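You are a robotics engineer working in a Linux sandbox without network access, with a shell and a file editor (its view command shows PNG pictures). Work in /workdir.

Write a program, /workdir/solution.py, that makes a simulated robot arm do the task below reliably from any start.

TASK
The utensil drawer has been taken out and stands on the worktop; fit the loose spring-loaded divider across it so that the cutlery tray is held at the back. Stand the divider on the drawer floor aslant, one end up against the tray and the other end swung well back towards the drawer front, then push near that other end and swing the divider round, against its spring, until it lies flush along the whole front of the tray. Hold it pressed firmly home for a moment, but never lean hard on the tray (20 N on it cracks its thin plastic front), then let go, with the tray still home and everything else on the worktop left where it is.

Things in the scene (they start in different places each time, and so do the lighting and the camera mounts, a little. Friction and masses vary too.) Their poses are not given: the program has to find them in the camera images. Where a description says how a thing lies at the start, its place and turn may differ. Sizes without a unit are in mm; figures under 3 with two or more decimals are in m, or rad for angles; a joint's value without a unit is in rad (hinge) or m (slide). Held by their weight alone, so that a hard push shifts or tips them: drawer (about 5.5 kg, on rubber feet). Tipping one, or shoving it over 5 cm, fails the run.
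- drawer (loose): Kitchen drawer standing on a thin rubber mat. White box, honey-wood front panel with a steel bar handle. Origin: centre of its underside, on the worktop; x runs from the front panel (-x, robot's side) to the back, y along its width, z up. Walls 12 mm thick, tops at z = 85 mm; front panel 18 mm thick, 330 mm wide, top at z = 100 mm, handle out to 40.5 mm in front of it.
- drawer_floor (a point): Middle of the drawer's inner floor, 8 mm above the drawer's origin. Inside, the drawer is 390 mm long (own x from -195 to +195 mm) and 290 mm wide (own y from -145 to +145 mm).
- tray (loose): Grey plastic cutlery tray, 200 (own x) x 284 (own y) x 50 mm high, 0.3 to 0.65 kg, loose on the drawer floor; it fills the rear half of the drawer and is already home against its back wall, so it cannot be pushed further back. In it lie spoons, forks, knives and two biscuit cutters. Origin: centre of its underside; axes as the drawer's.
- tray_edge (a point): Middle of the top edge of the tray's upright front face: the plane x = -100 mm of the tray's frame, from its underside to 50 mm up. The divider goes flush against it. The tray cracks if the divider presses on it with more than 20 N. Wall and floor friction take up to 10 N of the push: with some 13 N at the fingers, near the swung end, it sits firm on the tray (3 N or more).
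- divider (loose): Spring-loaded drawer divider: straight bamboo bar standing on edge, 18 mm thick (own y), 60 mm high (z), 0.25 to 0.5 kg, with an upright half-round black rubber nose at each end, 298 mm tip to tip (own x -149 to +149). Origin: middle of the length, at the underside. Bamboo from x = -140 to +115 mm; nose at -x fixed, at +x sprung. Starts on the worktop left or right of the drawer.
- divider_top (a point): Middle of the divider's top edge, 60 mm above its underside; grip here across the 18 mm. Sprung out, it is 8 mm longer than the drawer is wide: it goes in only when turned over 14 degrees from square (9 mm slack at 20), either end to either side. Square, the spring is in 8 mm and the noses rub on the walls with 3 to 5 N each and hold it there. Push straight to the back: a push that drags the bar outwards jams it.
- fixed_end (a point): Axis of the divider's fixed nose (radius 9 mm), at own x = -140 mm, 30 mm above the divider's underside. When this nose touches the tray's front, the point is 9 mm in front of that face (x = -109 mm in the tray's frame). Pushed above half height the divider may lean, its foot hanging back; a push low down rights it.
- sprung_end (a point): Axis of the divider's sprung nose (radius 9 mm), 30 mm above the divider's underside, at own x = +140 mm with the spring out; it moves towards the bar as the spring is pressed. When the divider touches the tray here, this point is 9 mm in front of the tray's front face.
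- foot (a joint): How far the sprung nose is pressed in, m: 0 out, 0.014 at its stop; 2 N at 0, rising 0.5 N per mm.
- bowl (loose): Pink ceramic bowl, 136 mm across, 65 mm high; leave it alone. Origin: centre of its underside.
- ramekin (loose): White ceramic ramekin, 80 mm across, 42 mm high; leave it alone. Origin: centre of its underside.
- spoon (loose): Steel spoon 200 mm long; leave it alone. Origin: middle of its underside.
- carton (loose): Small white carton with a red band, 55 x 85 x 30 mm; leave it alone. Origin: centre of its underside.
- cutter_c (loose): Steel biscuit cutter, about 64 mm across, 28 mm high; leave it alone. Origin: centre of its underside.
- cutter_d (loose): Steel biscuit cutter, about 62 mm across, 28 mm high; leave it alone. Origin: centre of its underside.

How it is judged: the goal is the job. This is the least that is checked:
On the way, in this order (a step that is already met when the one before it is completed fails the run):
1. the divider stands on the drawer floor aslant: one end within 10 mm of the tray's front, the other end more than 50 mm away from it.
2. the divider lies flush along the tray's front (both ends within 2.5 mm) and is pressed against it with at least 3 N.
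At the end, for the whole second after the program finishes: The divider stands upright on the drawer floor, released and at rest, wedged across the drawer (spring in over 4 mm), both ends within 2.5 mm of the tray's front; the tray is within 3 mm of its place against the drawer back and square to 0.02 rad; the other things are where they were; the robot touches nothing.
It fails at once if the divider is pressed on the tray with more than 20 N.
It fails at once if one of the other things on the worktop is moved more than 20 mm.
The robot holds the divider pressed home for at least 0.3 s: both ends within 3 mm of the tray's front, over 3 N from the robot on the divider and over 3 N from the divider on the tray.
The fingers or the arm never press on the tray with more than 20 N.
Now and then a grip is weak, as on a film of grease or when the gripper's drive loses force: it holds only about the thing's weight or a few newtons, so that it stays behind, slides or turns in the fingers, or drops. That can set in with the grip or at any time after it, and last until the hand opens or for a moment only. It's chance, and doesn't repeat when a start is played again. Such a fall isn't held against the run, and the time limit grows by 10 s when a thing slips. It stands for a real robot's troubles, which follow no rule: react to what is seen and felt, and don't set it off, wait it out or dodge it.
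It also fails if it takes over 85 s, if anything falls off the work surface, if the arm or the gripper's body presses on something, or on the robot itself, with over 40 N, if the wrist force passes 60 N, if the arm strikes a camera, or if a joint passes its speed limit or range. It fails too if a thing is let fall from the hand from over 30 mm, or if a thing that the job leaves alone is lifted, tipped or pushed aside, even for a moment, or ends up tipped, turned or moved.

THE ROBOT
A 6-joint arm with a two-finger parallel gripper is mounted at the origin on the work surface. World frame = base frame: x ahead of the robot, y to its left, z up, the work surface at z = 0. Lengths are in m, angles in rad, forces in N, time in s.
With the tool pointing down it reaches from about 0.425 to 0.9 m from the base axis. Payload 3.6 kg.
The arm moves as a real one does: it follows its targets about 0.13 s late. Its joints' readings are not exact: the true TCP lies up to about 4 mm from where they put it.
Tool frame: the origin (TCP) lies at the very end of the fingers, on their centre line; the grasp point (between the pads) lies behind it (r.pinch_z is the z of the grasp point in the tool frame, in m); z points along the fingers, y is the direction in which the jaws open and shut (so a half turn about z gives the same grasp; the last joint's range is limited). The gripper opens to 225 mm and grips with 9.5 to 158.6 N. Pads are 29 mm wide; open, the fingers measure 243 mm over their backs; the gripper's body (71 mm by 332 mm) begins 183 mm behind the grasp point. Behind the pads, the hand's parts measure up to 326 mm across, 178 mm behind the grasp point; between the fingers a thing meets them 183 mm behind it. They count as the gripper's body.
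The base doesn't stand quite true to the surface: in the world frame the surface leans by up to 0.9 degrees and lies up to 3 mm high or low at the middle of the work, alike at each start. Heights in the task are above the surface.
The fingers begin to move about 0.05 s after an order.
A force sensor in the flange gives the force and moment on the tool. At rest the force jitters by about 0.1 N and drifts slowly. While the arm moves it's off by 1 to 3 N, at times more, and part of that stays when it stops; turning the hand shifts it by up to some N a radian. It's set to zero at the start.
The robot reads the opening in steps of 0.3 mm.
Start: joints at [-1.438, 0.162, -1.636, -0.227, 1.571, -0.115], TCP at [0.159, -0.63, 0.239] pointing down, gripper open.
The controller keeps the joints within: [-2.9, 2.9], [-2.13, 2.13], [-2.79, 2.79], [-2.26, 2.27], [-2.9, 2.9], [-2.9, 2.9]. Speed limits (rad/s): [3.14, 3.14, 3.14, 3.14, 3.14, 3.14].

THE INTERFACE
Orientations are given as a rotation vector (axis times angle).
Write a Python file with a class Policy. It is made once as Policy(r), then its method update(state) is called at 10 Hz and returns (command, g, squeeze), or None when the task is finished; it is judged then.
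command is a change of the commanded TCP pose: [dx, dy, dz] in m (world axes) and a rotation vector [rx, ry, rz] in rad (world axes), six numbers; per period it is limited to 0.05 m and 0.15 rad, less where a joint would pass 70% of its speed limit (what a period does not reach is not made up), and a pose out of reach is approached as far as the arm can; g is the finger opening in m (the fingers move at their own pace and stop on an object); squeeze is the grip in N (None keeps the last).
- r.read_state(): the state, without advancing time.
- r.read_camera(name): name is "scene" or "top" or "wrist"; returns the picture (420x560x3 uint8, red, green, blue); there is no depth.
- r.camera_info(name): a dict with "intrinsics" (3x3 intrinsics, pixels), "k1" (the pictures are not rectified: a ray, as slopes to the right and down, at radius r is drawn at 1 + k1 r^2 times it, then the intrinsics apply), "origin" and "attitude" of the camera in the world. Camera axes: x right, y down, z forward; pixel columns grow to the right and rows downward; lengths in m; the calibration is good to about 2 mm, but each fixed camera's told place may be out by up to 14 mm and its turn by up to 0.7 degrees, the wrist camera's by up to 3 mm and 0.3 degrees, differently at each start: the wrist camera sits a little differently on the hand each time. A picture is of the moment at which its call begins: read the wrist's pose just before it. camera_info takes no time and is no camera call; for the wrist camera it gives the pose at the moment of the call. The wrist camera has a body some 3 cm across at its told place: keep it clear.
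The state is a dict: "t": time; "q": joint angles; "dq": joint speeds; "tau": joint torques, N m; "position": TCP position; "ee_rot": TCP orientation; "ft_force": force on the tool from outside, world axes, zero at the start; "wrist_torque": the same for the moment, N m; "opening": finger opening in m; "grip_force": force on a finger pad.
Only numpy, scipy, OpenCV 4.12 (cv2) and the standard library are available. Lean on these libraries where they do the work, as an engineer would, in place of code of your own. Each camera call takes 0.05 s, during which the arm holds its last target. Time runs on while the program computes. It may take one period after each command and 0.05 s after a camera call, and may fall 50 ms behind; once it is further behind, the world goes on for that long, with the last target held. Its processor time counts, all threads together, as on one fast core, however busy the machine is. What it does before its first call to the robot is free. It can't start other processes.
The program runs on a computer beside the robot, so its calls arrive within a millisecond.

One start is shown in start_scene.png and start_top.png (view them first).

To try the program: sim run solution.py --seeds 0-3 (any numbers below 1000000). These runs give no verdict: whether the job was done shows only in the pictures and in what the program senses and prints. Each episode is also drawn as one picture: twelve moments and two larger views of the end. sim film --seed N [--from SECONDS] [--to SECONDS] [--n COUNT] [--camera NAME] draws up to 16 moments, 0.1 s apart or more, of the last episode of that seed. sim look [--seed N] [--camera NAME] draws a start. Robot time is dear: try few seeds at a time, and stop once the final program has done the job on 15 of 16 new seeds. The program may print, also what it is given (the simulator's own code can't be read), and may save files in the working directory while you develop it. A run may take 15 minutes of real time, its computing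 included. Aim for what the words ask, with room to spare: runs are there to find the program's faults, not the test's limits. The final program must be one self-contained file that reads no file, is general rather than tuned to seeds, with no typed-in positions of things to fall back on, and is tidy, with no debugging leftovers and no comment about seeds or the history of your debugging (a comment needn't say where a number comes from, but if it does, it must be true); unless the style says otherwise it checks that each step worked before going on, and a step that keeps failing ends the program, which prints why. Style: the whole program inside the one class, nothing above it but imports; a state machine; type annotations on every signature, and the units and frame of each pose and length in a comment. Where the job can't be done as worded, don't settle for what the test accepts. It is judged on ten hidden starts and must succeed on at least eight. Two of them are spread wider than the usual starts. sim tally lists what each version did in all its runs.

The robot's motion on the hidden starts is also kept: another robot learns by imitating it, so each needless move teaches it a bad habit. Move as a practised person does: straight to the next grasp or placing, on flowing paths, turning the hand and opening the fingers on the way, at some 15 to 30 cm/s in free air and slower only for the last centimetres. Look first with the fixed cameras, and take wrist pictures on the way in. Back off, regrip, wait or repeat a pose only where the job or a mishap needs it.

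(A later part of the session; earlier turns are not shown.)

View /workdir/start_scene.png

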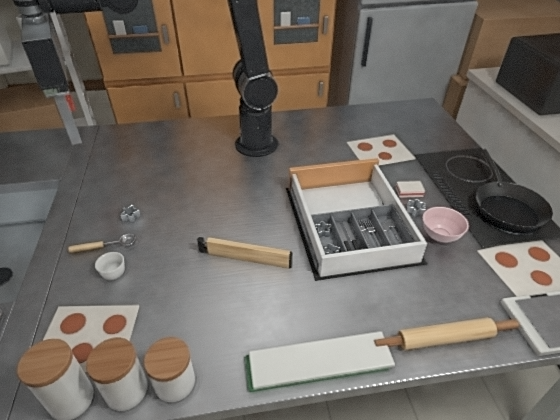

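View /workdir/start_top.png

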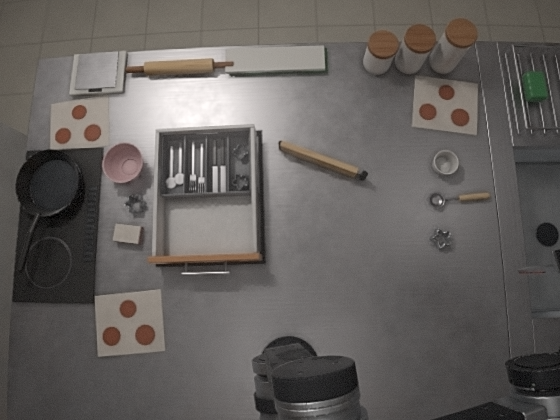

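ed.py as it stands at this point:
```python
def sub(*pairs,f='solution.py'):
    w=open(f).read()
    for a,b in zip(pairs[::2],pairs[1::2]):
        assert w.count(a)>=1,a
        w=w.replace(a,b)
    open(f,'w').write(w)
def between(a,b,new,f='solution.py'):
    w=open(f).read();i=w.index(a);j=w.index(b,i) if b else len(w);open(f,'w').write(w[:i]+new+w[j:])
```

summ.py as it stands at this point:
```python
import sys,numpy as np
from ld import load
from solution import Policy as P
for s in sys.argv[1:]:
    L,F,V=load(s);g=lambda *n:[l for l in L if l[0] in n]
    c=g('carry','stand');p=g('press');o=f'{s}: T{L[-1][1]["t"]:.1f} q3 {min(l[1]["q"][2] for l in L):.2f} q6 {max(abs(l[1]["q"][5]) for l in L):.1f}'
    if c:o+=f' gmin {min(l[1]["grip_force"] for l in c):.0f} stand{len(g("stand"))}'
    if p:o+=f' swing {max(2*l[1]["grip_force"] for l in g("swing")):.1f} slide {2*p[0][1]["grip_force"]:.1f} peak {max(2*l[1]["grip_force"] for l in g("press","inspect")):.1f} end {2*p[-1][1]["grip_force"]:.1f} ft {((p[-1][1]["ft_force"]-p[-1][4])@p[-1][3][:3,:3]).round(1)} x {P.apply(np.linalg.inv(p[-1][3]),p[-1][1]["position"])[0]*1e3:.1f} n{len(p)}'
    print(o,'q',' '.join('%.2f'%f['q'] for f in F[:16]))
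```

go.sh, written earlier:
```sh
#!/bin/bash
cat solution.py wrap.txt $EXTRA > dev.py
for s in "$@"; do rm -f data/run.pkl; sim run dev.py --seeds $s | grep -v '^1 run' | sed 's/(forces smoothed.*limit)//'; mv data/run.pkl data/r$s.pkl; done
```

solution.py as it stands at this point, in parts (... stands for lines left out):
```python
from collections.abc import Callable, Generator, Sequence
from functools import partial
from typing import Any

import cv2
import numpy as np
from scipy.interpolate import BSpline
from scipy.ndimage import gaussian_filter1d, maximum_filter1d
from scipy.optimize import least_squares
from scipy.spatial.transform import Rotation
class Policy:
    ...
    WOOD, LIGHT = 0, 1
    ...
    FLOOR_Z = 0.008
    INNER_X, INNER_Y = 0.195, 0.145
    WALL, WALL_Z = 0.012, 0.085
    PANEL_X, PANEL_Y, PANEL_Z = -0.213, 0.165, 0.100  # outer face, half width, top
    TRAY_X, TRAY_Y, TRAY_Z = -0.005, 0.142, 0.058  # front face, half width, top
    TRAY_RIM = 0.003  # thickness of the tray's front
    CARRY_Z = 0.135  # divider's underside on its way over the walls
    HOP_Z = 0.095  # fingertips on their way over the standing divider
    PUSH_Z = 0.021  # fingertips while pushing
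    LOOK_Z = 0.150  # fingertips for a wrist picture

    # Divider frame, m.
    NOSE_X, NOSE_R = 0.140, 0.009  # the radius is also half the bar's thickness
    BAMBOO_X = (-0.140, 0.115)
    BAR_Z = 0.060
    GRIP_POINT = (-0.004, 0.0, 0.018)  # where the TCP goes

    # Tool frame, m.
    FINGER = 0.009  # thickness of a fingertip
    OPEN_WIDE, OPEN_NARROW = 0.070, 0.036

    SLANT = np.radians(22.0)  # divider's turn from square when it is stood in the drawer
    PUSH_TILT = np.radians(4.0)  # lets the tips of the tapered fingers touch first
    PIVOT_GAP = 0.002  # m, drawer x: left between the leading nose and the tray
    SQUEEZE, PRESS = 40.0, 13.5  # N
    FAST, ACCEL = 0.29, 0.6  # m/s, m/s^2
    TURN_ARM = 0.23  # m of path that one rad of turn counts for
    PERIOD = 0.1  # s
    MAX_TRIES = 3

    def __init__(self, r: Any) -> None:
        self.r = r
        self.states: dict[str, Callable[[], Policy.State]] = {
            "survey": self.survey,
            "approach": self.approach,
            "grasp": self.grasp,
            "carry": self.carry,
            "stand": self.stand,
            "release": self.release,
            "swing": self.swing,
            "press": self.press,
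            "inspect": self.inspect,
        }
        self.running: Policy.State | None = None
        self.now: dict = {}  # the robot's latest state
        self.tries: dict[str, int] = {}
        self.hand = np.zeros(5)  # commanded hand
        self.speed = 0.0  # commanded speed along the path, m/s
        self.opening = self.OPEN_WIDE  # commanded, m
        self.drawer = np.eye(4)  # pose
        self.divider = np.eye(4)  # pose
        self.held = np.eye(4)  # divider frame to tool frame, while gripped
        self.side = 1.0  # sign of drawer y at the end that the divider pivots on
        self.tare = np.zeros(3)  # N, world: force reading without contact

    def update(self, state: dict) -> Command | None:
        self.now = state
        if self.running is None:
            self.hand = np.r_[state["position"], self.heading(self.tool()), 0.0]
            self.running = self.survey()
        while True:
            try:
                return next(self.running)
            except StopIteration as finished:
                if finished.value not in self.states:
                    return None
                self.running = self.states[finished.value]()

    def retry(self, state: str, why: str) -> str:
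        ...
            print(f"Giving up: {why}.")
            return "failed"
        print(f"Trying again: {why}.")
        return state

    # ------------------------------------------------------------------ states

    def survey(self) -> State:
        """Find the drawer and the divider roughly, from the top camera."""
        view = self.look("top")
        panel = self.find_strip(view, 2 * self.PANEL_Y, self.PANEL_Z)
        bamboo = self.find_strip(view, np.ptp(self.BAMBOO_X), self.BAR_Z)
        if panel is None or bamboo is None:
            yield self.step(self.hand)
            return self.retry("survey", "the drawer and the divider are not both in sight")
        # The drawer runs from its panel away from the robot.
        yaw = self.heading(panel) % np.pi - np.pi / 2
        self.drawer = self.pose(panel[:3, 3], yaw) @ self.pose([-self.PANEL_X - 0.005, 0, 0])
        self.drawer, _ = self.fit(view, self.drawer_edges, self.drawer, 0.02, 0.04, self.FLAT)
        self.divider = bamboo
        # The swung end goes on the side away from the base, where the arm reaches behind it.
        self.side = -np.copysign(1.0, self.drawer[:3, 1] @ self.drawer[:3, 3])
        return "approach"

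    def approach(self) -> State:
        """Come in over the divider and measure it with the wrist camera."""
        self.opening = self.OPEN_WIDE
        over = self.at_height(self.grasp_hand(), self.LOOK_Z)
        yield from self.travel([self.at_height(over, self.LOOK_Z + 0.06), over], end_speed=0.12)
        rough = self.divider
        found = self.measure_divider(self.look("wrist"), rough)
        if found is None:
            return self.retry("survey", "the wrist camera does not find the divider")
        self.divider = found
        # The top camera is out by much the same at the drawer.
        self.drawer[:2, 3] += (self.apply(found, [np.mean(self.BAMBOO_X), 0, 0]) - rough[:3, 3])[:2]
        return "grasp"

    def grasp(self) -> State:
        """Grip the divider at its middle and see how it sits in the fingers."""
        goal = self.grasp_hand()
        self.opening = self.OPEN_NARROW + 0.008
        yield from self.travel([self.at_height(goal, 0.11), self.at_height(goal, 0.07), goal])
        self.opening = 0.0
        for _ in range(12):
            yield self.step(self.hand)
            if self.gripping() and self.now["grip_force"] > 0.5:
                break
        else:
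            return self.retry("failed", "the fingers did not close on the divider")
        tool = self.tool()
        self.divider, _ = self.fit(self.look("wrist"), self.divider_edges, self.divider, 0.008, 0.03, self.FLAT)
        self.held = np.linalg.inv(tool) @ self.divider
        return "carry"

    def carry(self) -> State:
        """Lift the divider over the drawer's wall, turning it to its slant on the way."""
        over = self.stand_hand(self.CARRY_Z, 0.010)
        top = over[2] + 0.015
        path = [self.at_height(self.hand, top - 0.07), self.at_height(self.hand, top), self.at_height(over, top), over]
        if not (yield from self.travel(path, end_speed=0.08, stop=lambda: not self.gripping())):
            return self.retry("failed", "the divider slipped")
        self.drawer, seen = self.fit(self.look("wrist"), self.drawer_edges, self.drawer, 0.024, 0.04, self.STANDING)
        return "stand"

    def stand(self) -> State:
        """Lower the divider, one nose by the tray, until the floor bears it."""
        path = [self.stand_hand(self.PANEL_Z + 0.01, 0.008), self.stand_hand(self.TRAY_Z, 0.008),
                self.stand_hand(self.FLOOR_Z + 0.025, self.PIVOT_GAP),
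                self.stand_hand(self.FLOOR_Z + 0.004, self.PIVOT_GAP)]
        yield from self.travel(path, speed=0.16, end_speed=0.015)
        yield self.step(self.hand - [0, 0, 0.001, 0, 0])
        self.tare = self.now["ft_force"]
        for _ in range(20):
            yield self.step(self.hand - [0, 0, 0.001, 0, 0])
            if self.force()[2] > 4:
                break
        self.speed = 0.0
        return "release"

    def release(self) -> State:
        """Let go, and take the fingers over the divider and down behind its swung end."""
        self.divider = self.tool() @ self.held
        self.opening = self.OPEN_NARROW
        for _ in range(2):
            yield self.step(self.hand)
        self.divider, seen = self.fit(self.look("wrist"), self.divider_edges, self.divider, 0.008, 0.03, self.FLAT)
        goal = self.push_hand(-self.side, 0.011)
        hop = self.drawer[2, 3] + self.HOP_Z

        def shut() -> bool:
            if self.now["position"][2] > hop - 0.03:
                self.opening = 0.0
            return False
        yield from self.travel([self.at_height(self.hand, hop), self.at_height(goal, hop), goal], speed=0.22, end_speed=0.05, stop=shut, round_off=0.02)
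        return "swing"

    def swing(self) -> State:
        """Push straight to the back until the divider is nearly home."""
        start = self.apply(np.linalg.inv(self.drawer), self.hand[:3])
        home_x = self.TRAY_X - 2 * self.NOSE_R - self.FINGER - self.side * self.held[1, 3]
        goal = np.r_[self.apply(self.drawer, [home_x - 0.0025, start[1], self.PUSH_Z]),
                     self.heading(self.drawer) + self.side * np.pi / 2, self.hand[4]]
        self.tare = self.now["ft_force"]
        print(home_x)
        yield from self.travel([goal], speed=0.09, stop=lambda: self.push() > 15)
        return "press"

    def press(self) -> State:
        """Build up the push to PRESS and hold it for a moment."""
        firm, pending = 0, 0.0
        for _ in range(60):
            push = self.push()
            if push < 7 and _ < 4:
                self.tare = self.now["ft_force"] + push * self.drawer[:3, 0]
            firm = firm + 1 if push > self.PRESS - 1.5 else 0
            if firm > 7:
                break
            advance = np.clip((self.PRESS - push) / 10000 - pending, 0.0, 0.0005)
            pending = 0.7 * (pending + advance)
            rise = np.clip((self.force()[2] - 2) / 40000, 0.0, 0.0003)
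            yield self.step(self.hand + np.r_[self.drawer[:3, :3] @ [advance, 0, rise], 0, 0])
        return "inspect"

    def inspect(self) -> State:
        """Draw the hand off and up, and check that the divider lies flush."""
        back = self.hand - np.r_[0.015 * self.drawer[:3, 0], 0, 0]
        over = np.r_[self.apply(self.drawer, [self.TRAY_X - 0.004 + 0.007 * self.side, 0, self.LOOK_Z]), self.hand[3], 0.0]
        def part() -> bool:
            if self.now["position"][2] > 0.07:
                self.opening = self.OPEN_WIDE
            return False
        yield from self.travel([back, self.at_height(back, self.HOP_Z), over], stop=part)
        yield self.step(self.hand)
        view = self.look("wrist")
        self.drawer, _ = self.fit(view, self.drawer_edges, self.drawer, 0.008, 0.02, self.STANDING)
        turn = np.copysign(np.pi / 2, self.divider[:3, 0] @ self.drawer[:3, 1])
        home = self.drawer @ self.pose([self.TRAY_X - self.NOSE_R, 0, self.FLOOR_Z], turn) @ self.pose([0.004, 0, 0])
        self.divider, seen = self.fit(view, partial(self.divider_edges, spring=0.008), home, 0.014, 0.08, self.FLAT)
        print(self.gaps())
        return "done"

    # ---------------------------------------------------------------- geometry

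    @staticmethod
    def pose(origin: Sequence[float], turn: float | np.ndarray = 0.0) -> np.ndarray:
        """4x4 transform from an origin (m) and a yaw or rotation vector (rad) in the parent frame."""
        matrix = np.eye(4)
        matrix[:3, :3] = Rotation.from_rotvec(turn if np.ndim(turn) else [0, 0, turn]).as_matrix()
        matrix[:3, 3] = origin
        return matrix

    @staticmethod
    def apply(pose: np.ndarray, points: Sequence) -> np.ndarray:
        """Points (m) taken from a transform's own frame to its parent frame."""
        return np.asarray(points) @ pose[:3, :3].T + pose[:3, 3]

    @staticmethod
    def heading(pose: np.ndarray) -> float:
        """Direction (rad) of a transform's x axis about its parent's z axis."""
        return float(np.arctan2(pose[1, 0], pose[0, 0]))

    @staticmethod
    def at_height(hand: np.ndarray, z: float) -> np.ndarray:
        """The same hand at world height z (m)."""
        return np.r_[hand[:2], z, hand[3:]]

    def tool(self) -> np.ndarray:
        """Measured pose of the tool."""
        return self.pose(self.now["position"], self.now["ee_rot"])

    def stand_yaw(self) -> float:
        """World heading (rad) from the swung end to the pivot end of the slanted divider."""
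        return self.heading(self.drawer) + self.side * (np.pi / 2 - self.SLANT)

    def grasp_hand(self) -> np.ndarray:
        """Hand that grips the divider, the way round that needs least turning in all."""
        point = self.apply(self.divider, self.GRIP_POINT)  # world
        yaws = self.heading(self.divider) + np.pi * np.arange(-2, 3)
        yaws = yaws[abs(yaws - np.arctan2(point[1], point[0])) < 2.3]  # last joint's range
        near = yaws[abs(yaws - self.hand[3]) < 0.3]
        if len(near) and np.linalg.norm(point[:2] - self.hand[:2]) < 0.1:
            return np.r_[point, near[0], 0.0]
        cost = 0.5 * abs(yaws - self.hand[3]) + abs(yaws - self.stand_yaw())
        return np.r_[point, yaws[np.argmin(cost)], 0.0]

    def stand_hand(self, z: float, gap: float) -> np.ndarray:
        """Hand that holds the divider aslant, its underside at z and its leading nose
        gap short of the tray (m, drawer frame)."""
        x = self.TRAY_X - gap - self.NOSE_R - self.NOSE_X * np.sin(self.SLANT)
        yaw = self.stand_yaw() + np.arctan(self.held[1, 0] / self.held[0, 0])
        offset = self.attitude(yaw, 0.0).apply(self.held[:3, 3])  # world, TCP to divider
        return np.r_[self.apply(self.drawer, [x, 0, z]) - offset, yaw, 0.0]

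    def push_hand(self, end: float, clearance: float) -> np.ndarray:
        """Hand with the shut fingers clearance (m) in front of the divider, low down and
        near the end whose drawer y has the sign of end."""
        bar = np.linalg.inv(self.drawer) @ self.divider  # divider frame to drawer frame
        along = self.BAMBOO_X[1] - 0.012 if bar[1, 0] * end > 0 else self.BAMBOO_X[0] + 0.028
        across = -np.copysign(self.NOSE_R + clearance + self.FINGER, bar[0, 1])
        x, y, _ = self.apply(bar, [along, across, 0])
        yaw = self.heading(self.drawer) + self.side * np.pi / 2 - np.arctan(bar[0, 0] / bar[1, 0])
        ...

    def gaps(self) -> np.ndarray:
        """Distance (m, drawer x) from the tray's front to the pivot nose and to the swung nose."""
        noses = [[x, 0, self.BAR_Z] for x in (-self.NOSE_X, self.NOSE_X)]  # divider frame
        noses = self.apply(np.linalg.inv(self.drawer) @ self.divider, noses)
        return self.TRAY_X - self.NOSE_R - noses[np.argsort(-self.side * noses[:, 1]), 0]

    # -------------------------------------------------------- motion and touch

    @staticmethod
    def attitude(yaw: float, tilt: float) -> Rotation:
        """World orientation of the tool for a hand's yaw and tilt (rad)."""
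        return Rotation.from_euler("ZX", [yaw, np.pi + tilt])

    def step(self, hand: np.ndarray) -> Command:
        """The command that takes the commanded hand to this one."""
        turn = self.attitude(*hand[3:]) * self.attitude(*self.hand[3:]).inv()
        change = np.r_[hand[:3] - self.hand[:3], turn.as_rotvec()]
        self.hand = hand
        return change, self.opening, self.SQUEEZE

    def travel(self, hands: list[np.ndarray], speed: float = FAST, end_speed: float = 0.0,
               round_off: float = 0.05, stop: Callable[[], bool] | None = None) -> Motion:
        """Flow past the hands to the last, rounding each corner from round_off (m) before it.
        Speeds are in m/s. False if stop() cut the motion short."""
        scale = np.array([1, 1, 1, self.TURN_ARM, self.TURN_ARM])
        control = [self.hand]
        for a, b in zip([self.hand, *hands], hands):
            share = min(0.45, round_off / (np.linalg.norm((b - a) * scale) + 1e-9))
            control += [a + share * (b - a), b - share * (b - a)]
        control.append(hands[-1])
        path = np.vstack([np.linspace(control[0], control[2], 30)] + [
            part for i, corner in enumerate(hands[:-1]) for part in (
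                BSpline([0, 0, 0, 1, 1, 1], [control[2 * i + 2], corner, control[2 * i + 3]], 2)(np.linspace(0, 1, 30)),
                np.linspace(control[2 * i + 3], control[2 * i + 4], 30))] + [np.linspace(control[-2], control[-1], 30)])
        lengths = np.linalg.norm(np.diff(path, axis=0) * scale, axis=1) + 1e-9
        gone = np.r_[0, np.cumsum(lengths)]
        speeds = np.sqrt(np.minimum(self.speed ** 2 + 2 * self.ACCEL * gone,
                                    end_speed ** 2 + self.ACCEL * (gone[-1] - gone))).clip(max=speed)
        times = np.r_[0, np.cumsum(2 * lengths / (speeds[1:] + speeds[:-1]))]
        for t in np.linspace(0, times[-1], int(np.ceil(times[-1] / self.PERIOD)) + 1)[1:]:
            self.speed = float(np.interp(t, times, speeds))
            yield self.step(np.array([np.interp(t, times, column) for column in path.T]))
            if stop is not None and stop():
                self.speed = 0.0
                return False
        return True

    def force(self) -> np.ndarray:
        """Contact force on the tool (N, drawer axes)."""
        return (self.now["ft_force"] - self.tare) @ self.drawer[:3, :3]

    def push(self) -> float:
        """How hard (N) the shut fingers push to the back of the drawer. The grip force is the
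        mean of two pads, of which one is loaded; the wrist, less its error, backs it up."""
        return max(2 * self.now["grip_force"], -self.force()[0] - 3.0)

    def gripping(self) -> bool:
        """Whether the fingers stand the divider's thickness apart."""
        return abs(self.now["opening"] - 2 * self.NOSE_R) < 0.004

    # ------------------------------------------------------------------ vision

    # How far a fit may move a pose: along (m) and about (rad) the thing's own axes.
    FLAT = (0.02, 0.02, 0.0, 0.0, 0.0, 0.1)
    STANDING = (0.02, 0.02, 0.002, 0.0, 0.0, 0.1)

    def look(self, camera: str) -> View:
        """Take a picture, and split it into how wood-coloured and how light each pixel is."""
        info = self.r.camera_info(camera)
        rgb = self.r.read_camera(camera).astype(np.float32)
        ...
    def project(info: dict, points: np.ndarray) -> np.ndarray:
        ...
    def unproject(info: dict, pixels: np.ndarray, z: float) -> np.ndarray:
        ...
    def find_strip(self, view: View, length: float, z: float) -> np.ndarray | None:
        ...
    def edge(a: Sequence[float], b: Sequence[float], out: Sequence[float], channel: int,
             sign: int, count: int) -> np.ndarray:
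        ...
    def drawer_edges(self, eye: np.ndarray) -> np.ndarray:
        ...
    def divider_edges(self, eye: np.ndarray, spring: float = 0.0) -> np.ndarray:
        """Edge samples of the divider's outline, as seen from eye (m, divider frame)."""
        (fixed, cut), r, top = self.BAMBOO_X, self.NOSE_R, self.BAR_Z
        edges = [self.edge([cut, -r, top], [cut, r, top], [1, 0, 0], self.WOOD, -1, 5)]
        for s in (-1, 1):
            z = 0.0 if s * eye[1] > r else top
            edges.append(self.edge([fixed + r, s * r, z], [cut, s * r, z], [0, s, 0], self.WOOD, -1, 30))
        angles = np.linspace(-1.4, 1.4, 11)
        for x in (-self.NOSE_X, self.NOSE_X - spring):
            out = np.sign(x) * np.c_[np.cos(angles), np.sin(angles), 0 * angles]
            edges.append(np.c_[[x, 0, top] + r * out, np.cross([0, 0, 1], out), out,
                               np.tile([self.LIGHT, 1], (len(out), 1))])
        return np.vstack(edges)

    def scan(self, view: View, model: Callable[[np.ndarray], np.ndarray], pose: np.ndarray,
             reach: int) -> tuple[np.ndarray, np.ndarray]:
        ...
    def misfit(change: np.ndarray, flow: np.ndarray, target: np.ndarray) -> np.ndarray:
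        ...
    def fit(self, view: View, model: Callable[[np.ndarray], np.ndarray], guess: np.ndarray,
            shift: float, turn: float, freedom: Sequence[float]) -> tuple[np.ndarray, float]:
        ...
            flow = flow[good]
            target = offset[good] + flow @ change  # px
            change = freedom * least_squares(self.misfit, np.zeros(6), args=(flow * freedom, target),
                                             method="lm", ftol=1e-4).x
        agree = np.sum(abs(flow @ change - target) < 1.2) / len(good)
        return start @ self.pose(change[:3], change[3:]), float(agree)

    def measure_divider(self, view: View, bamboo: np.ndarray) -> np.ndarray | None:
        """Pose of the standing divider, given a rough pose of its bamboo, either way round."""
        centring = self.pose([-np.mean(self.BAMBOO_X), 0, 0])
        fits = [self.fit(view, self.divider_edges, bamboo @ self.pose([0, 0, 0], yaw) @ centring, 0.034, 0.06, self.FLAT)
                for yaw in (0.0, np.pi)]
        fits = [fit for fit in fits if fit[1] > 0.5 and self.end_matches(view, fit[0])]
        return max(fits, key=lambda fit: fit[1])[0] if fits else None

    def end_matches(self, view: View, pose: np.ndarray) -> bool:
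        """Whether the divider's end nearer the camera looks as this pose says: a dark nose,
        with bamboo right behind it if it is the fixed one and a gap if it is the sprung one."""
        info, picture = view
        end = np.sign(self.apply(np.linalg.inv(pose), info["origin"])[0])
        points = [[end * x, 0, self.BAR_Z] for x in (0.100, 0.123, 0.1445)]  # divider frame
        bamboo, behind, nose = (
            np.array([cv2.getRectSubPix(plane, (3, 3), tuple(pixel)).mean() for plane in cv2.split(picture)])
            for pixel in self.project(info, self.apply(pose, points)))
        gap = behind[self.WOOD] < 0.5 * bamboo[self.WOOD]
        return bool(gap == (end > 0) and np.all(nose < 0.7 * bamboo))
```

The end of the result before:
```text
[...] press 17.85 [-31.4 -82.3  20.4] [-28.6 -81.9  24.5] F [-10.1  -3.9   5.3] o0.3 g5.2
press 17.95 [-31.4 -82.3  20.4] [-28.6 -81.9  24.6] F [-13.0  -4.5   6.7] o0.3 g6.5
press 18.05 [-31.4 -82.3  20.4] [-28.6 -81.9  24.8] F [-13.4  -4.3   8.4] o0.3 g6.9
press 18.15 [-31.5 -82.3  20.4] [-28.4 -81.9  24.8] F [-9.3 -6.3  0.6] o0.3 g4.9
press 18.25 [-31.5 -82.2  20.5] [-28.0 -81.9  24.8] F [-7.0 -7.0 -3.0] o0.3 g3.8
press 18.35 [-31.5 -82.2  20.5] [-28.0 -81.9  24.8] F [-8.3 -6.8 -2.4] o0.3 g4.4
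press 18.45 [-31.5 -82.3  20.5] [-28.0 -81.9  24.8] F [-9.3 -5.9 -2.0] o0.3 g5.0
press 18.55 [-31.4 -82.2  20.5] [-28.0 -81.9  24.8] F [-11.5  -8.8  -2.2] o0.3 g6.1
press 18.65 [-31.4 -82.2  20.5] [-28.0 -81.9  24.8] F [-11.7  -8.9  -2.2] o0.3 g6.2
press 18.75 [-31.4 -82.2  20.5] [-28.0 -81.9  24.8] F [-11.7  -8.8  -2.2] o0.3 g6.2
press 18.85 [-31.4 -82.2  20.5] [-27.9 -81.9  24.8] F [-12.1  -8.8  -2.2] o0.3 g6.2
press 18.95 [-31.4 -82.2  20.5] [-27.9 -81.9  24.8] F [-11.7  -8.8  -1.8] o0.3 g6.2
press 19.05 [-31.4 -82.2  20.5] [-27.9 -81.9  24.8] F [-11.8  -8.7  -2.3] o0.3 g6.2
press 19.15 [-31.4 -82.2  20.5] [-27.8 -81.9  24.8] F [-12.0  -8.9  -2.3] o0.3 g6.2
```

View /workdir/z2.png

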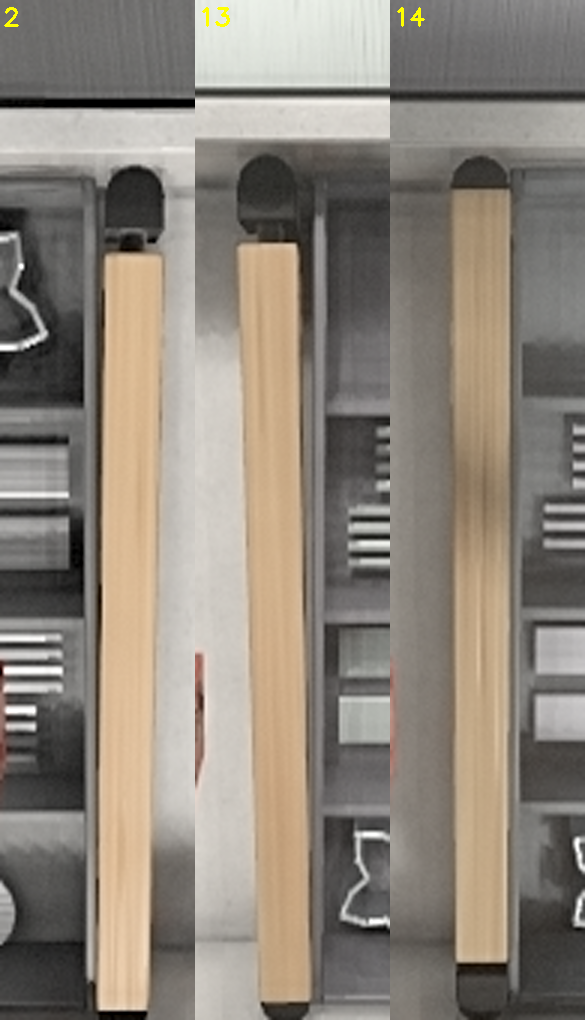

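```bash
cd /workdir; python3 - <<'E'
from ed import *
between("    SLANT =","    def update(",'''    SLANT = np.radians(22.0)  # divider's turn from square when it is stood in the drawer
    PIVOT_GAP = 0.002  # m, drawer x: left between the fixed nose and the tray
    FLUSH = 0.002  # m, drawer x: the widest gap that counts as home
    GRIP, LIGHT_GRIP = 40.0, 10.0  # N
    PRESS = (13.0, 17.0)  # N at the fingers: least and most for pressing home
    STIFFNESS = 7000.0  # N per m of command, of the arm against the tray
    FAST, ACCEL = 0.29, 0.6  # m/s, m/s^2
    TURN_ARM = 0.21  # m of path that one rad of turn counts for
    PERIOD = 0.1  # s
    MAX_TRIES = 3

    # How freely a fit may move a pose: along (m) and about (rad) the thing's own axes.
    ON_PLANE = (0.02, 0.02, 0.0, 0.0, 0.0, 0.1)
    LEVEL = (0.02, 0.02, 0.002, 0.0, 0.0, 0.1)
    IN_HAND = (0.02, 0.002, 0.03, 0.0, 0.2, 0.01)

    def __init__(self, r: Any) -> None:
        self.r = r
        self.states: dict[str, Callable[[], Policy.State]] = {
            state.__name__: state for state in (
                self.survey, self.approach, self.grasp, self.carry, self.stand, self.release,
                self.hop, self.swing, self.press, self.inspect,  # the job, in this order
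                self.set_down, self.back_out, self.let_go, self.clear_view)}  # after a mishap
        self.running: Policy.State | None = None
        self.now: dict = {}  # the robot's latest state
        self.tries: dict[str, int] = {}
        self.hand = np.zeros(5)  # commanded hand
        self.parked = np.zeros(5)  # hand at the start, out of the top camera's way
        self.picked = np.zeros(5)  # hand at the last grasp
        self.speed = 0.0  # commanded speed along the path, m/s
        self.opening, self.squeeze = self.OPEN_WIDE, self.GRIP  # commanded, m and N
        self.drawer = np.eye(4)  # pose
        self.drawer_rough = True  # seen by the top camera only
        self.divider = np.eye(4)  # pose, where it last stood
        self.held = np.eye(4)  # divider frame to tool frame, as gripped
        self.side = 1.0  # sign of drawer y at the fixed nose, on which the divider pivots
        self.push_at = self.SWUNG_X  # m, divider x
        self.tare = np.zeros(3)  # N, world: force reading without contact

''')
sub('''            self.running = self.survey()
''','''            self.parked = self.hand
            self.running = self.survey()
''',"    GRIP_POINT =","    SPRING_IN = 0.008  # of the sprung nose, with the divider square in the drawer\n    SWUNG_X, PIVOT_X = 0.103, -0.090  # where the fingers push, near either end\n    GRIP_POINT =")
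between("    def survey(","    # ---------------------------------------------------------------- geometry",'''    def survey(self) -> State:
        """Find the drawer and the divider roughly, from the top camera."""
        view = self.look("top")
        panel = self.find_strip(view, 2 * self.PANEL_Y, self.PANEL_Z)
        bamboo = self.find_strip(view, np.ptp(self.BAMBOO_X), self.BAR_Z)
        if panel is None or bamboo is None:
            yield self.step(self.hand)
            return self.retry("survey", "the drawer and the divider are not both in sight")
        yaw = self.heading(panel) % np.pi - np.pi / 2  # the drawer runs away from the robot
        guess = self.pose(panel[:3, 3], yaw) @ self.pose([(self.INNER_X - self.PANEL_X) / 2, 0, 0])
        self.drawer, _ = self.fit(view, self.drawer_edges, guess, 0.02, 0.04, self.ON_PLANE)
        self.drawer_rough = True
        self.divider = self.grounded(bamboo @ self.pose([-np.mean(self.BAMBOO_X), 0, 0]))
        # The swung end goes on the side away from the base, where the arm reaches behind it.
        self.side = -np.copysign(1.0, self.drawer[:3, 1] @ self.drawer[:3, 3])
        return "approach"

    def approach(self) -> State:
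        """Come in over the divider and measure it with the wrist camera."""
        self.opening, self.squeeze = self.OPEN_WIDE, self.GRIP
        over = self.at_height(self.grasp_hand(), self.LOOK_Z)
        above = self.at_height(over, self.LOOK_Z + 0.06)
        yield from self.travel([above, over] if self.hand[2] > above[2] else [over], end_speed=0.12)
        found = self.measure_divider(self.look("wrist"))
        if found is None:
            return self.retry("clear_view", "the divider is not found standing on its edge")
        if self.drawer_rough:  # the top camera is out by much the same at the drawer
            middle = [np.mean(self.BAMBOO_X), 0, 0]  # divider frame
            self.drawer[:2, 3] += (self.apply(found, middle) - self.apply(self.divider, middle))[:2]
        self.divider = found
        return "grasp"

    def grasp(self) -> State:
        """Grip the divider at its middle and see how it sits in the fingers."""
        self.picked = self.grasp_hand()
        self.opening = self.OPEN_NARROW + 0.008
        self.tare = self.now["ft_force"]
        if not (yield from self.travel([self.at_height(self.picked, 0.11), self.picked], stop=self.bumped)):
            return self.retry("let_go", "the fingers met something on the way to the divider")
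        self.opening = 0.0
        for _ in range(12):
            yield self.step(self.hand)
            if self.gripping() and self.now["grip_force"] > 0.3:
                break
        else:
            return self.retry("let_go", "the fingers did not close on the divider")
        self.divider, seen = self.fit(self.look("wrist"), self.held_edges, self.divider, 0.008, 0.03, self.ON_PLANE)
        if seen < 0.5:
            return self.retry("let_go", "the divider is not seen between the fingers")
        self.held = np.linalg.inv(self.tool()) @ self.divider
        return "carry"

    def carry(self) -> State:
        """Lift the divider over the drawer's wall, turning it to its slant and watching the grip."""
        over = self.stand_hand(self.CARRY_Z, 0.010)
        top = over[2] + 0.015  # world
        ticks = count(1)

        def slipping() -> bool:
            return not self.gripping() or (next(ticks) % 5 == 0 and self.shifted(self.look("wrist")))

        path = [self.at_height(self.hand, top), self.at_height(over, top), over]
        if not (yield from self.travel(path, end_speed=0.08, round_off=0.04, stop=slipping)):
            return self.retry("set_down", "the divider slipped in the fingers")
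        view = self.look("wrist")
        if self.shifted(view):
            return self.retry("set_down", "the divider slipped in the fingers")
        if not self.measure_drawer(view):
            return self.retry("set_down", "the wrist camera does not find the drawer")
        return "stand"

    def stand(self) -> State:
        """Lower the divider, its fixed nose by the tray, until the floor bears it."""
        self.tare = self.now["ft_force"]
        path = self.way_in(self.FLOOR_Z + 0.003)
        if not (yield from self.travel(path, 0.16, 0.015, stop=lambda: self.bumped() or not self.gripping())):
            if not self.gripping():
                return self.retry("set_down", "the divider slipped in the fingers")
            return self.retry("back_out", "the divider met something on the way in")
        self.tare = self.now["ft_force"]
        lowest = self.stand_hand(self.FLOOR_Z - 0.010, self.PIVOT_GAP)
        yield from self.travel([lowest], 0.014, 0.014, stop=lambda: self.force()[2] > 4.5)
        return "release"

    def release(self) -> State:
        """Let go, and check that the divider stands aslant with its fixed nose at the tray."""
        self.opening, self.squeeze, self.speed = self.OPEN_NARROW, self.GRIP, 0.0
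        for _ in range(2):
            yield self.step(self.hand)
        guess = self.grounded(self.tool() @ self.held)
        self.divider, seen = self.fit(self.look("wrist"), self.held_edges, guess, 0.012, 0.04, self.ON_PLANE)
        pivot, swung = self.gaps()
        if seen < 0.5 or pivot > 0.008 or swung < 0.060:
            return self.retry("let_go", "the divider does not stand aslant at the tray")
        self.push_at = self.SWUNG_X
        return "hop"

    def hop(self) -> State:
        """Take the fingers over the divider, shutting them, and down in front of it."""
        goal = self.push_hand()
        top = self.drawer[2, 3] + self.HOP_Z  # world
        path = [self.at_height(goal, top), goal]
        if self.hand[2] < top:
            path.insert(0, self.at_height(self.hand, top))
        self.tare = self.now["ft_force"]
        if not (yield from self.travel(path, 0.22, 0.05, round_off=0.02, stop=self.bumped, opening_above=0.0)):
            return self.retry("inspect", "the fingers met something in front of the divider")
        return "swing"

    def swing(self) -> State:
        """Push straight to the back until the divider is nearly home."""
        y = self.apply(np.linalg.inv(self.drawer), self.hand[:3])[1]  # drawer frame
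        yaw = self.nearest_yaw(self.heading(self.drawer) + np.pi / 2)
        # The gripped divider showed where the wrist camera sees the fingers' centre line.
        bias = self.attitude(yaw, 0.0).apply([0, self.held[1, 3], 0])  # world
        x = self.TRAY_X - 2 * self.NOSE_R - self.FINGER - 0.002  # drawer frame
        goal = np.r_[self.apply(self.drawer, [x, y, self.PUSH_Z]) - bias, yaw, self.hand[4]]
        self.tare = self.now["ft_force"]
        if not (yield from self.travel([goal], 0.09, stop=lambda: self.push() > self.PRESS[0])):
            return self.retry("inspect", "the divider jammed on its way round")
        return "press"

    def press(self) -> State:
        """Creep on until the push is well above the sliding friction, and hold it a moment."""
        target = np.clip(self.push() + 9.0, *self.PRESS)
        firm = 0  # periods
        pending = 0.0  # m, drawer x: commanded, but not yet followed by the arm
        for _ in range(60):
            push = self.push()
            firm = firm + 1 if push > target - (4.0 if firm else 2.0) else 0
            if firm > 7:
                return "inspect"
            advance = 0.0 if firm else np.clip((target - push) / self.STIFFNESS - pending, 0.0, 0.0004)
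            pending = 0.7 * (pending + advance)
            yield self.step(self.hand + np.r_[advance * self.drawer[:3, 0], 0, 0])
        return self.retry("inspect", "the press did not firm up")

    def inspect(self) -> State:
        """Draw the hand off and up, and check from above that the divider lies flush."""
        back = self.hand - np.r_[0.012 * self.drawer[:3, 0], 0, 0]
        over = np.r_[self.apply(self.drawer, [self.TRAY_X - self.NOSE_R, 0, self.LOOK_Z]), self.hand[3], 0.0]
        self.speed = 0.0
        yield from self.travel([back, self.at_height(back, self.HOP_Z + 0.02), over],
                               round_off=0.04, opening_above=self.OPEN_WIDE)
        view = self.look("wrist")
        if not (self.measure_drawer(view) and self.measure_swung(view)):
            print("Giving up: the divider is not seen standing across the drawer.")
            return "failed"
        pivot, swung = self.gaps()
        if max(pivot, swung) < self.FLUSH:
            print(f"The divider is home: its ends are {pivot * 1000:.1f} and {swung * 1000:.1f} mm from the tray.")
            return "done"
        self.push_at = self.SWUNG_X if swung > pivot else self.PIVOT_X
        return self.retry("hop", "the divider is not flush with the tray")

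    def set_down(self) -> State:
        """Stand a badly held divider down gently: in the drawer if that is near, else where it was."""
        if self.gripping():
            over = self.stand_hand(self.CARRY_Z, 0.010)
            inside = np.linalg.norm(over[:2] - self.hand[:2]) < np.linalg.norm(self.picked[:2] - self.hand[:2])
            if inside:
                yield from self.travel([over], stop=lambda: not self.gripping())
                inside = self.measure_drawer(self.look("wrist"))
            path = self.way_in(self.FLOOR_Z) if inside else [self.at_height(self.picked, self.hand[2]), self.picked]
            yield from self.lower_gently(path)
            if inside and self.gripping():
                return "release"
        self.divider = self.grounded(self.tool() @ self.held)
        return "let_go"

    def back_out(self) -> State:
        """Lift the divider straight off whatever it met."""
        yield from self.travel([self.at_height(self.hand, self.stand_hand(self.CARRY_Z, 0.010)[2])])
        return "set_down"

    def let_go(self) -> State:
        """Open the fingers and lift them clear, for a fresh grasp."""
        self.opening, self.squeeze, self.speed = self.OPEN_NARROW, self.GRIP, 0.0
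        for _ in range(2):
            yield self.step(self.hand)
        if self.hand[2] < self.PANEL_Z:
            yield from self.travel([self.at_height(self.hand, self.PANEL_Z + 0.02)], end_speed=0.12)
        return "approach"

    def clear_view(self) -> State:
        """Take the arm out of the top camera's way."""
        yield from self.travel([self.at_height(self.hand, self.parked[2]), self.parked])
        return "survey"

''')
between("    def stand_yaw(","    # -------------------------------------------------------- motion",'''    def nearest_yaw(self, yaw: float) -> float:
        """The world heading (rad) nearest the hand's that is whole half turns from yaw."""
        return yaw + np.pi * np.round((self.hand[3] - yaw) / np.pi)

    def grounded(self, pose: np.ndarray) -> np.ndarray:
        """The upright pose straight under this one, on the drawer's floor or on the worktop."""
        x, y, _ = self.apply(np.linalg.inv(self.drawer), pose[:3, 3])  # drawer frame
        z = self.drawer[2, 3] + self.FLOOR_Z if abs(x) < self.INNER_X and abs(y) < self.INNER_Y else 0.0
        return self.pose([*pose[:2, 3], z], self.heading(pose))

    def end_for_end(self, pose: np.ndarray) -> np.ndarray:
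        """The divider's pose with its bamboo in the same place but its ends swapped."""
        return pose @ self.pose([sum(self.BAMBOO_X), 0, 0], np.pi)

    def stand_yaw(self, camera_at_sprung: bool) -> float:
        """The hand's yaw (rad, world) with the divider aslant in the drawer."""
        return self.heading(self.drawer) + self.side * (np.pi / 2 - self.SLANT - np.pi * camera_at_sprung)

    def grasp_hand(self) -> np.ndarray:
        """Hand that grips the divider, the way round that needs least turning in all."""
        point = self.apply(self.divider, self.GRIP_POINT)  # world
        options = []
        for half_turns in range(-2, 3):
            yaw = self.heading(self.divider) + np.pi * half_turns
            if abs(yaw - np.arctan2(point[1], point[0])) < 2.3:  # the last joint's range
                turning = 0.7 * abs(yaw - self.hand[3]) + abs(yaw - self.stand_yaw(half_turns % 2 == 0))
                there = abs(yaw - self.hand[3]) < 0.3 and np.linalg.norm(point[:2] - self.hand[:2]) < 0.1
                options.append((0.0 if there else turning, yaw))
        return np.r_[point, min(options)[1], 0.0]

    def stand_hand(self, z: float, gap: float) -> np.ndarray:
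        """Hand that holds the divider aslant, its underside at z and its fixed nose
        gap short of the tray (m, drawer frame)."""
        x = self.TRAY_X - gap - self.NOSE_R - self.NOSE_X * np.sin(self.SLANT)
        yaw = self.stand_yaw(self.held[0, 0] > 0) + np.arctan(self.held[1, 0] / self.held[0, 0])
        offset = self.attitude(yaw, 0.0).apply(self.held[:3, 3])  # world, TCP to divider
        return np.r_[self.apply(self.drawer, [x, 0, z]) - offset, yaw, 0.0]

    def way_in(self, z: float) -> list[np.ndarray]:
        """Hands that lower the divider past the tray's rim, its underside to z (m, drawer frame)."""
        return [self.stand_hand(self.PANEL_Z + 0.015, 0.008), self.stand_hand(self.TRAY_Z, 0.008),
                self.stand_hand(z + 0.022, self.PIVOT_GAP), self.stand_hand(z, self.PIVOT_GAP)]

    def push_hand(self) -> np.ndarray:
        """Hand with the shut fingers low down, just in front of the place to push."""
        bar = np.linalg.inv(self.drawer) @ self.divider  # divider frame to drawer frame
        across = -np.copysign(self.NOSE_R + 0.011 + self.FINGER, bar[0, 1])  # divider frame
        x, y, _ = self.apply(bar, [self.push_at, across, 0])
        yaw = self.nearest_yaw(self.heading(self.divider))
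        tilt = -np.copysign(self.PUSH_TILT, np.sin(yaw - self.heading(self.drawer)))
        return np.r_[self.apply(self.drawer, [x, y, self.PUSH_Z]), yaw, tilt]

    def gaps(self) -> np.ndarray:
        """Distance (m, drawer x) from the tray's front to the fixed nose and to the sprung nose."""
        noses = [[x, 0, self.BAR_Z] for x in (-self.NOSE_X, self.NOSE_X)]  # divider frame
        return self.TRAY_X - self.NOSE_R - self.apply(np.linalg.inv(self.drawer) @ self.divider, noses)[:, 0]

''')
between("    def travel(","    def force(",'''    def travel(self, hands: list[np.ndarray], speed: float = FAST, end_speed: float = 0.0,
               round_off: float = 0.05, stop: Callable[[], bool] | None = None,
               opening_above: float | None = None) -> Motion:
        """Flow past the hands to the last, rounding each corner from round_off (m) before it.
        Speeds are in m/s. The fingers go to opening_above (m) once their tips clear the
        divider in the drawer. False if stop() cut the motion short."""
        scale = np.array([1, 1, 1, self.TURN_ARM, self.TURN_ARM])
        control = [self.hand]  # of a chain of quadratic arcs, straight and bent by turns
        for a, b in pairwise([self.hand, *hands]):
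            share = min(0.45, round_off / (np.linalg.norm((b - a) * scale) + 1e-9))
            control += [a, a + share * (b - a), (a + b) / 2, b - share * (b - a)]
        control += [hands[-1]] * 2
        arcs = len(control) // 2
        path = BSpline(np.r_[0, np.repeat(range(arcs + 1), 2), arcs], control, 2)(np.linspace(0, arcs, 30 * arcs))
        lengths = np.linalg.norm(np.diff(path, axis=0) * scale, axis=1) + 1e-9
        gone = np.r_[0, np.cumsum(lengths)]
        speeds = np.sqrt(np.minimum(self.speed ** 2 + 2 * self.ACCEL * gone,
                                    end_speed ** 2 + self.ACCEL * (gone[-1] - gone))).clip(max=speed)
        times = np.r_[0, np.cumsum(2 * lengths / (speeds[1:] + speeds[:-1]))]
        for t in np.linspace(0, times[-1], int(np.ceil(times[-1] / self.PERIOD)) + 1)[1:]:
            if opening_above is not None and self.now["position"][2] > self.FLOOR_Z + self.BAR_Z:
                self.opening = opening_above
            self.speed = float(np.interp(t, times, speeds))
            yield self.step(np.array([np.interp(t, times, column) for column in path.T]))
            if stop is not None and stop():
                self.speed = 0.0
                return False
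        return True

    def lower_gently(self, hands: list[np.ndarray]) -> Motion:
        """Go to the first hand and slowly down past the others with a divider that may hang low
        or askew. Once it touches, a light grip lets it settle. False if it stops short."""
        if not (yield from self.travel(hands[:1], end_speed=0.05, stop=lambda: not self.gripping())):
            return False
        self.tare = self.now["ft_force"]

        def settled() -> bool:
            eased = self.squeeze == self.LIGHT_GRIP
            if self.force()[2] > 6.0:
                self.squeeze = self.LIGHT_GRIP
            return not self.gripping() or (eased and self.force()[2] > 12.0)

        return (yield from self.travel(hands[1:], 0.05, stop=settled))

''')
sub("    def push(self)",'''    def bumped(self) -> bool:
        """Whether the hand, or what it holds, has come down on something."""
        return self.force()[2] > 12.0

    def push(self)''',"self.opening, self.SQUEEZE","self.opening, self.squeeze","from typing","from itertools import count, pairwise\nfrom typing")
between("    # How far a fit may move","    def look(","")
sub("    def scan(",'''    def held_edges(self, eye: np.ndarray) -> np.ndarray:
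        """The divider's edge samples that the fingers leave in sight of eye (m, divider frame)."""
        edges = self.divider_edges(eye)
        return edges[edges[:, 0] * np.sign(eye[0]) > 0.030]

    def scan(''','as seen from eye (m, divider frame)."""\n        (fixed','as seen from eye (m, divider frame), with the\n        sprung nose pressed in by spring (m)."""\n        (fixed')
between("    def measure_divider(","    def end_matches(",'''    def measure_drawer(self, view: View) -> bool:
        """Refine the drawer's pose from a wrist picture. False if it is not seen."""
        pose, seen = self.fit(view, self.drawer_edges, self.drawer, 0.026, 0.04, self.LEVEL)
        if seen > 0.5:
            self.drawer, self.drawer_rough = pose, False
        return seen > 0.5

    def measure_divider(self, view: View) -> np.ndarray | None:
        """Pose of the standing divider, near where it is thought to be but either way round."""
        fits = [self.fit(view, self.divider_edges, guess, 0.034, 0.06, self.ON_PLANE)
                for guess in (self.divider, self.end_for_end(self.divider))]
        fits = [(pose, seen) for pose, seen in fits if seen > 0.6 and self.end_matches(view, pose)]
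        return max(fits, key=lambda fit: fit[1])[0] if fits else None

    def measure_swung(self, view: View) -> bool:
        """Find the divider somewhere on its swing, trying home first. False if it is not seen."""
        corner = [self.TRAY_X - self.NOSE_R, self.side * (self.INNER_Y - self.NOSE_R), self.FLOOR_Z]  # drawer frame
        for slant in np.linspace(0, self.SLANT, 5):
            guess = self.drawer @ self.pose(corner, -self.side * (np.pi / 2 + slant)) @ self.pose([self.NOSE_X, 0, 0])
            spring = max(0.0, 2 * self.NOSE_X - (2 * self.NOSE_X - self.SPRING_IN) / np.cos(slant))
            pose, seen = self.fit(view, partial(self.divider_edges, spring=spring), guess, 0.016, 0.06, self.ON_PLANE)
            if seen > 0.6:
                self.divider = pose
                return True
        return False

    def shifted(self, view: View) -> bool:
        """Whether a wrist picture shows that the divider has slid or turned in the fingers."""
        gripped = self.tool() @ self.held
        pose, seen = self.fit(view, self.held_edges, gripped, 0.0, 0.0, self.IN_HAND)
        points = [[x * np.sign(self.held[0, 0]), 0, self.BAR_Z] for x in (0.070, 0.130)]  # divider frame
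        moved = np.linalg.norm(self.apply(pose, points) - self.apply(gripped, points), axis=1)
        return bool(seen < 0.5 or moved.max() > 0.012)

''')
sub("    print(o,",'''    h=[f for f in F if f['st']=='carry' and f['model'][0]=='h']
    o+=' held '+' '.join('%.0f'%max((1e3*(P.apply(f['pose'],[x*e,0,.06])-P.apply(f['guess'],[x*e,0,.06]))[2] for x in (.07,.13) for e in [np.sign(P.apply(np.linalg.inv(f['guess']),V[f['v']][2]['origin'])[0])]),key=abs) for f in h)
    print(o,''',f='summ.py')
E
./go.sh 2 13 5 6; python3 summ.py 2 13 5 6
```

```text
seed 2: stopped at 11.20 s: the program stopped with an error, or used up its computing time (11.2 s)
  peaks : {'wrist_N': 12.35, 'joint_speed': 0.33}
  printed:
    Traceback (most recent call last):
      File "/workdir/dev.py", line 689, in update
        c=super().update(st)
      File "/workdir/dev.py", line 103, in update
        return next(self.running)
      File "/workdir/dev.py", line 219, in hop
        goal = self.push_hand()
      File "/workdir/dev.py", line 387, in push_hand
        tilt = -np.copysign(self.PUSH_TILT, np.sin(yaw - self.heading(self.drawer)))
                            ^^^^^^^^^^^^^^
    AttributeError: 'Policy' object has no attribute 'PUSH_TILT'
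seed 2 drawn, picture: /workdir/pics/film_40_2.png
seed 13: stopped at 11.45 s: the program stopped with an error, or used up its computing time (11.45 s)
  peaks : {'wrist_N': 9.82, 'joint_speed': 0.27}
  printed:
    Traceback (most recent call last):
      File "/workdir/dev.py", line 689, in update
        c=super().update(st)
      File "/workdir/dev.py", line 103, in update
        return next(self.running)
      File "/workdir/dev.py", line 219, in hop
        goal = self.push_hand()
      File "/workdir/dev.py", line 387, in push_hand
        tilt = -np.copysign(self.PUSH_TILT, np.sin(yaw - self.heading(self.drawer)))
                            ^^^^^^^^^^^^^^
    AttributeError: 'Policy' object has no attribute 'PUSH_TILT'
seed 13 drawn, picture: /workdir/pics/film_41_13.png
seed 5: stopped at 12.00 s: the program stopped with an error, or used up its computing time (12.0 s)
  peaks : {'wrist_N': 13.79, 'joint_speed': 0.26}
  printed:
    Traceback (most recent call last):
      File "/workdir/dev.py", line 689, in update
        c=super().update(st)
      File "/workdir/dev.py", line 103, in update
        return next(self.running)
      File "/workdir/dev.py", line 219, in hop
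        goal = self.push_hand()
      File "/workdir/dev.py", line 387, in push_hand
        tilt = -np.copysign(self.PUSH_TILT, np.sin(yaw - self.heading(self.drawer)))
                            ^^^^^^^^^^^^^^
    AttributeError: 'Policy' object has no attribute 'PUSH_TILT'
seed 5 drawn, picture: /workdir/pics/film_42_5.png
seed 6: stopped at 8.55 s: the program stopped with an error, or used up its computing time (8.55 s)
  peaks : {'wrist_N': 23.58, 'joint_speed': 0.27}
  printed:
    Traceback (most recent call last):
      File "/workdir/dev.py", line 689, in update
        c=super().update(st)
      File "/workdir/dev.py", line 103, in update
        return next(self.running)
      File "/workdir/dev.py", line 219, in hop
        goal = self.push_hand()
      File "/workdir/dev.py", line 387, in push_hand
        tilt = -np.copysign(self.PUSH_TILT, np.sin(yaw - self.heading(self.drawer)))
                            ^^^^^^^^^^^^^^
    AttributeError: 'Policy' object has no attribute 'PUSH_TILT'
seed 6 drawn, picture: /workdir/pics/film_43_6.png
2: T11.1 q3 -2.43 q6 2.0 gmin 40 stand15 held -7 -7 -7 -7 -7 -7 -7 -8 -7 -7 q 0.43 0.89 0.93 0.86 1.00 1.00 1.00 1.00 1.00 0.92 0.92 1.00 1.00 1.00 0.79
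13: T11.3 q3 -2.57 q6 1.5 gmin 40 stand17 held 2 -2 2 -2 2 2 4 q 0.64 1.00 0.94 1.00 1.00 1.00 1.00 1.00 1.00 1.00 1.00 0.84
5: T11.8 q3 -2.47 q6 1.4 gmin 40 stand16 held -4 -4 -4 -4 -3 -4 -5 -6 q 0.85 1.00 0.82 0.86 1.00 1.00 1.00 1.00 1.00 1.00 1.00 1.00 0.75
6: T8.4 q3 -2.51 q6 1.3 gmin 40 stand17 held -3 -2 -3 -2 -3 q 0.89 1.00 0.85 1.00 1.00 1.00 1.00 1.00 1.00 0.77
```

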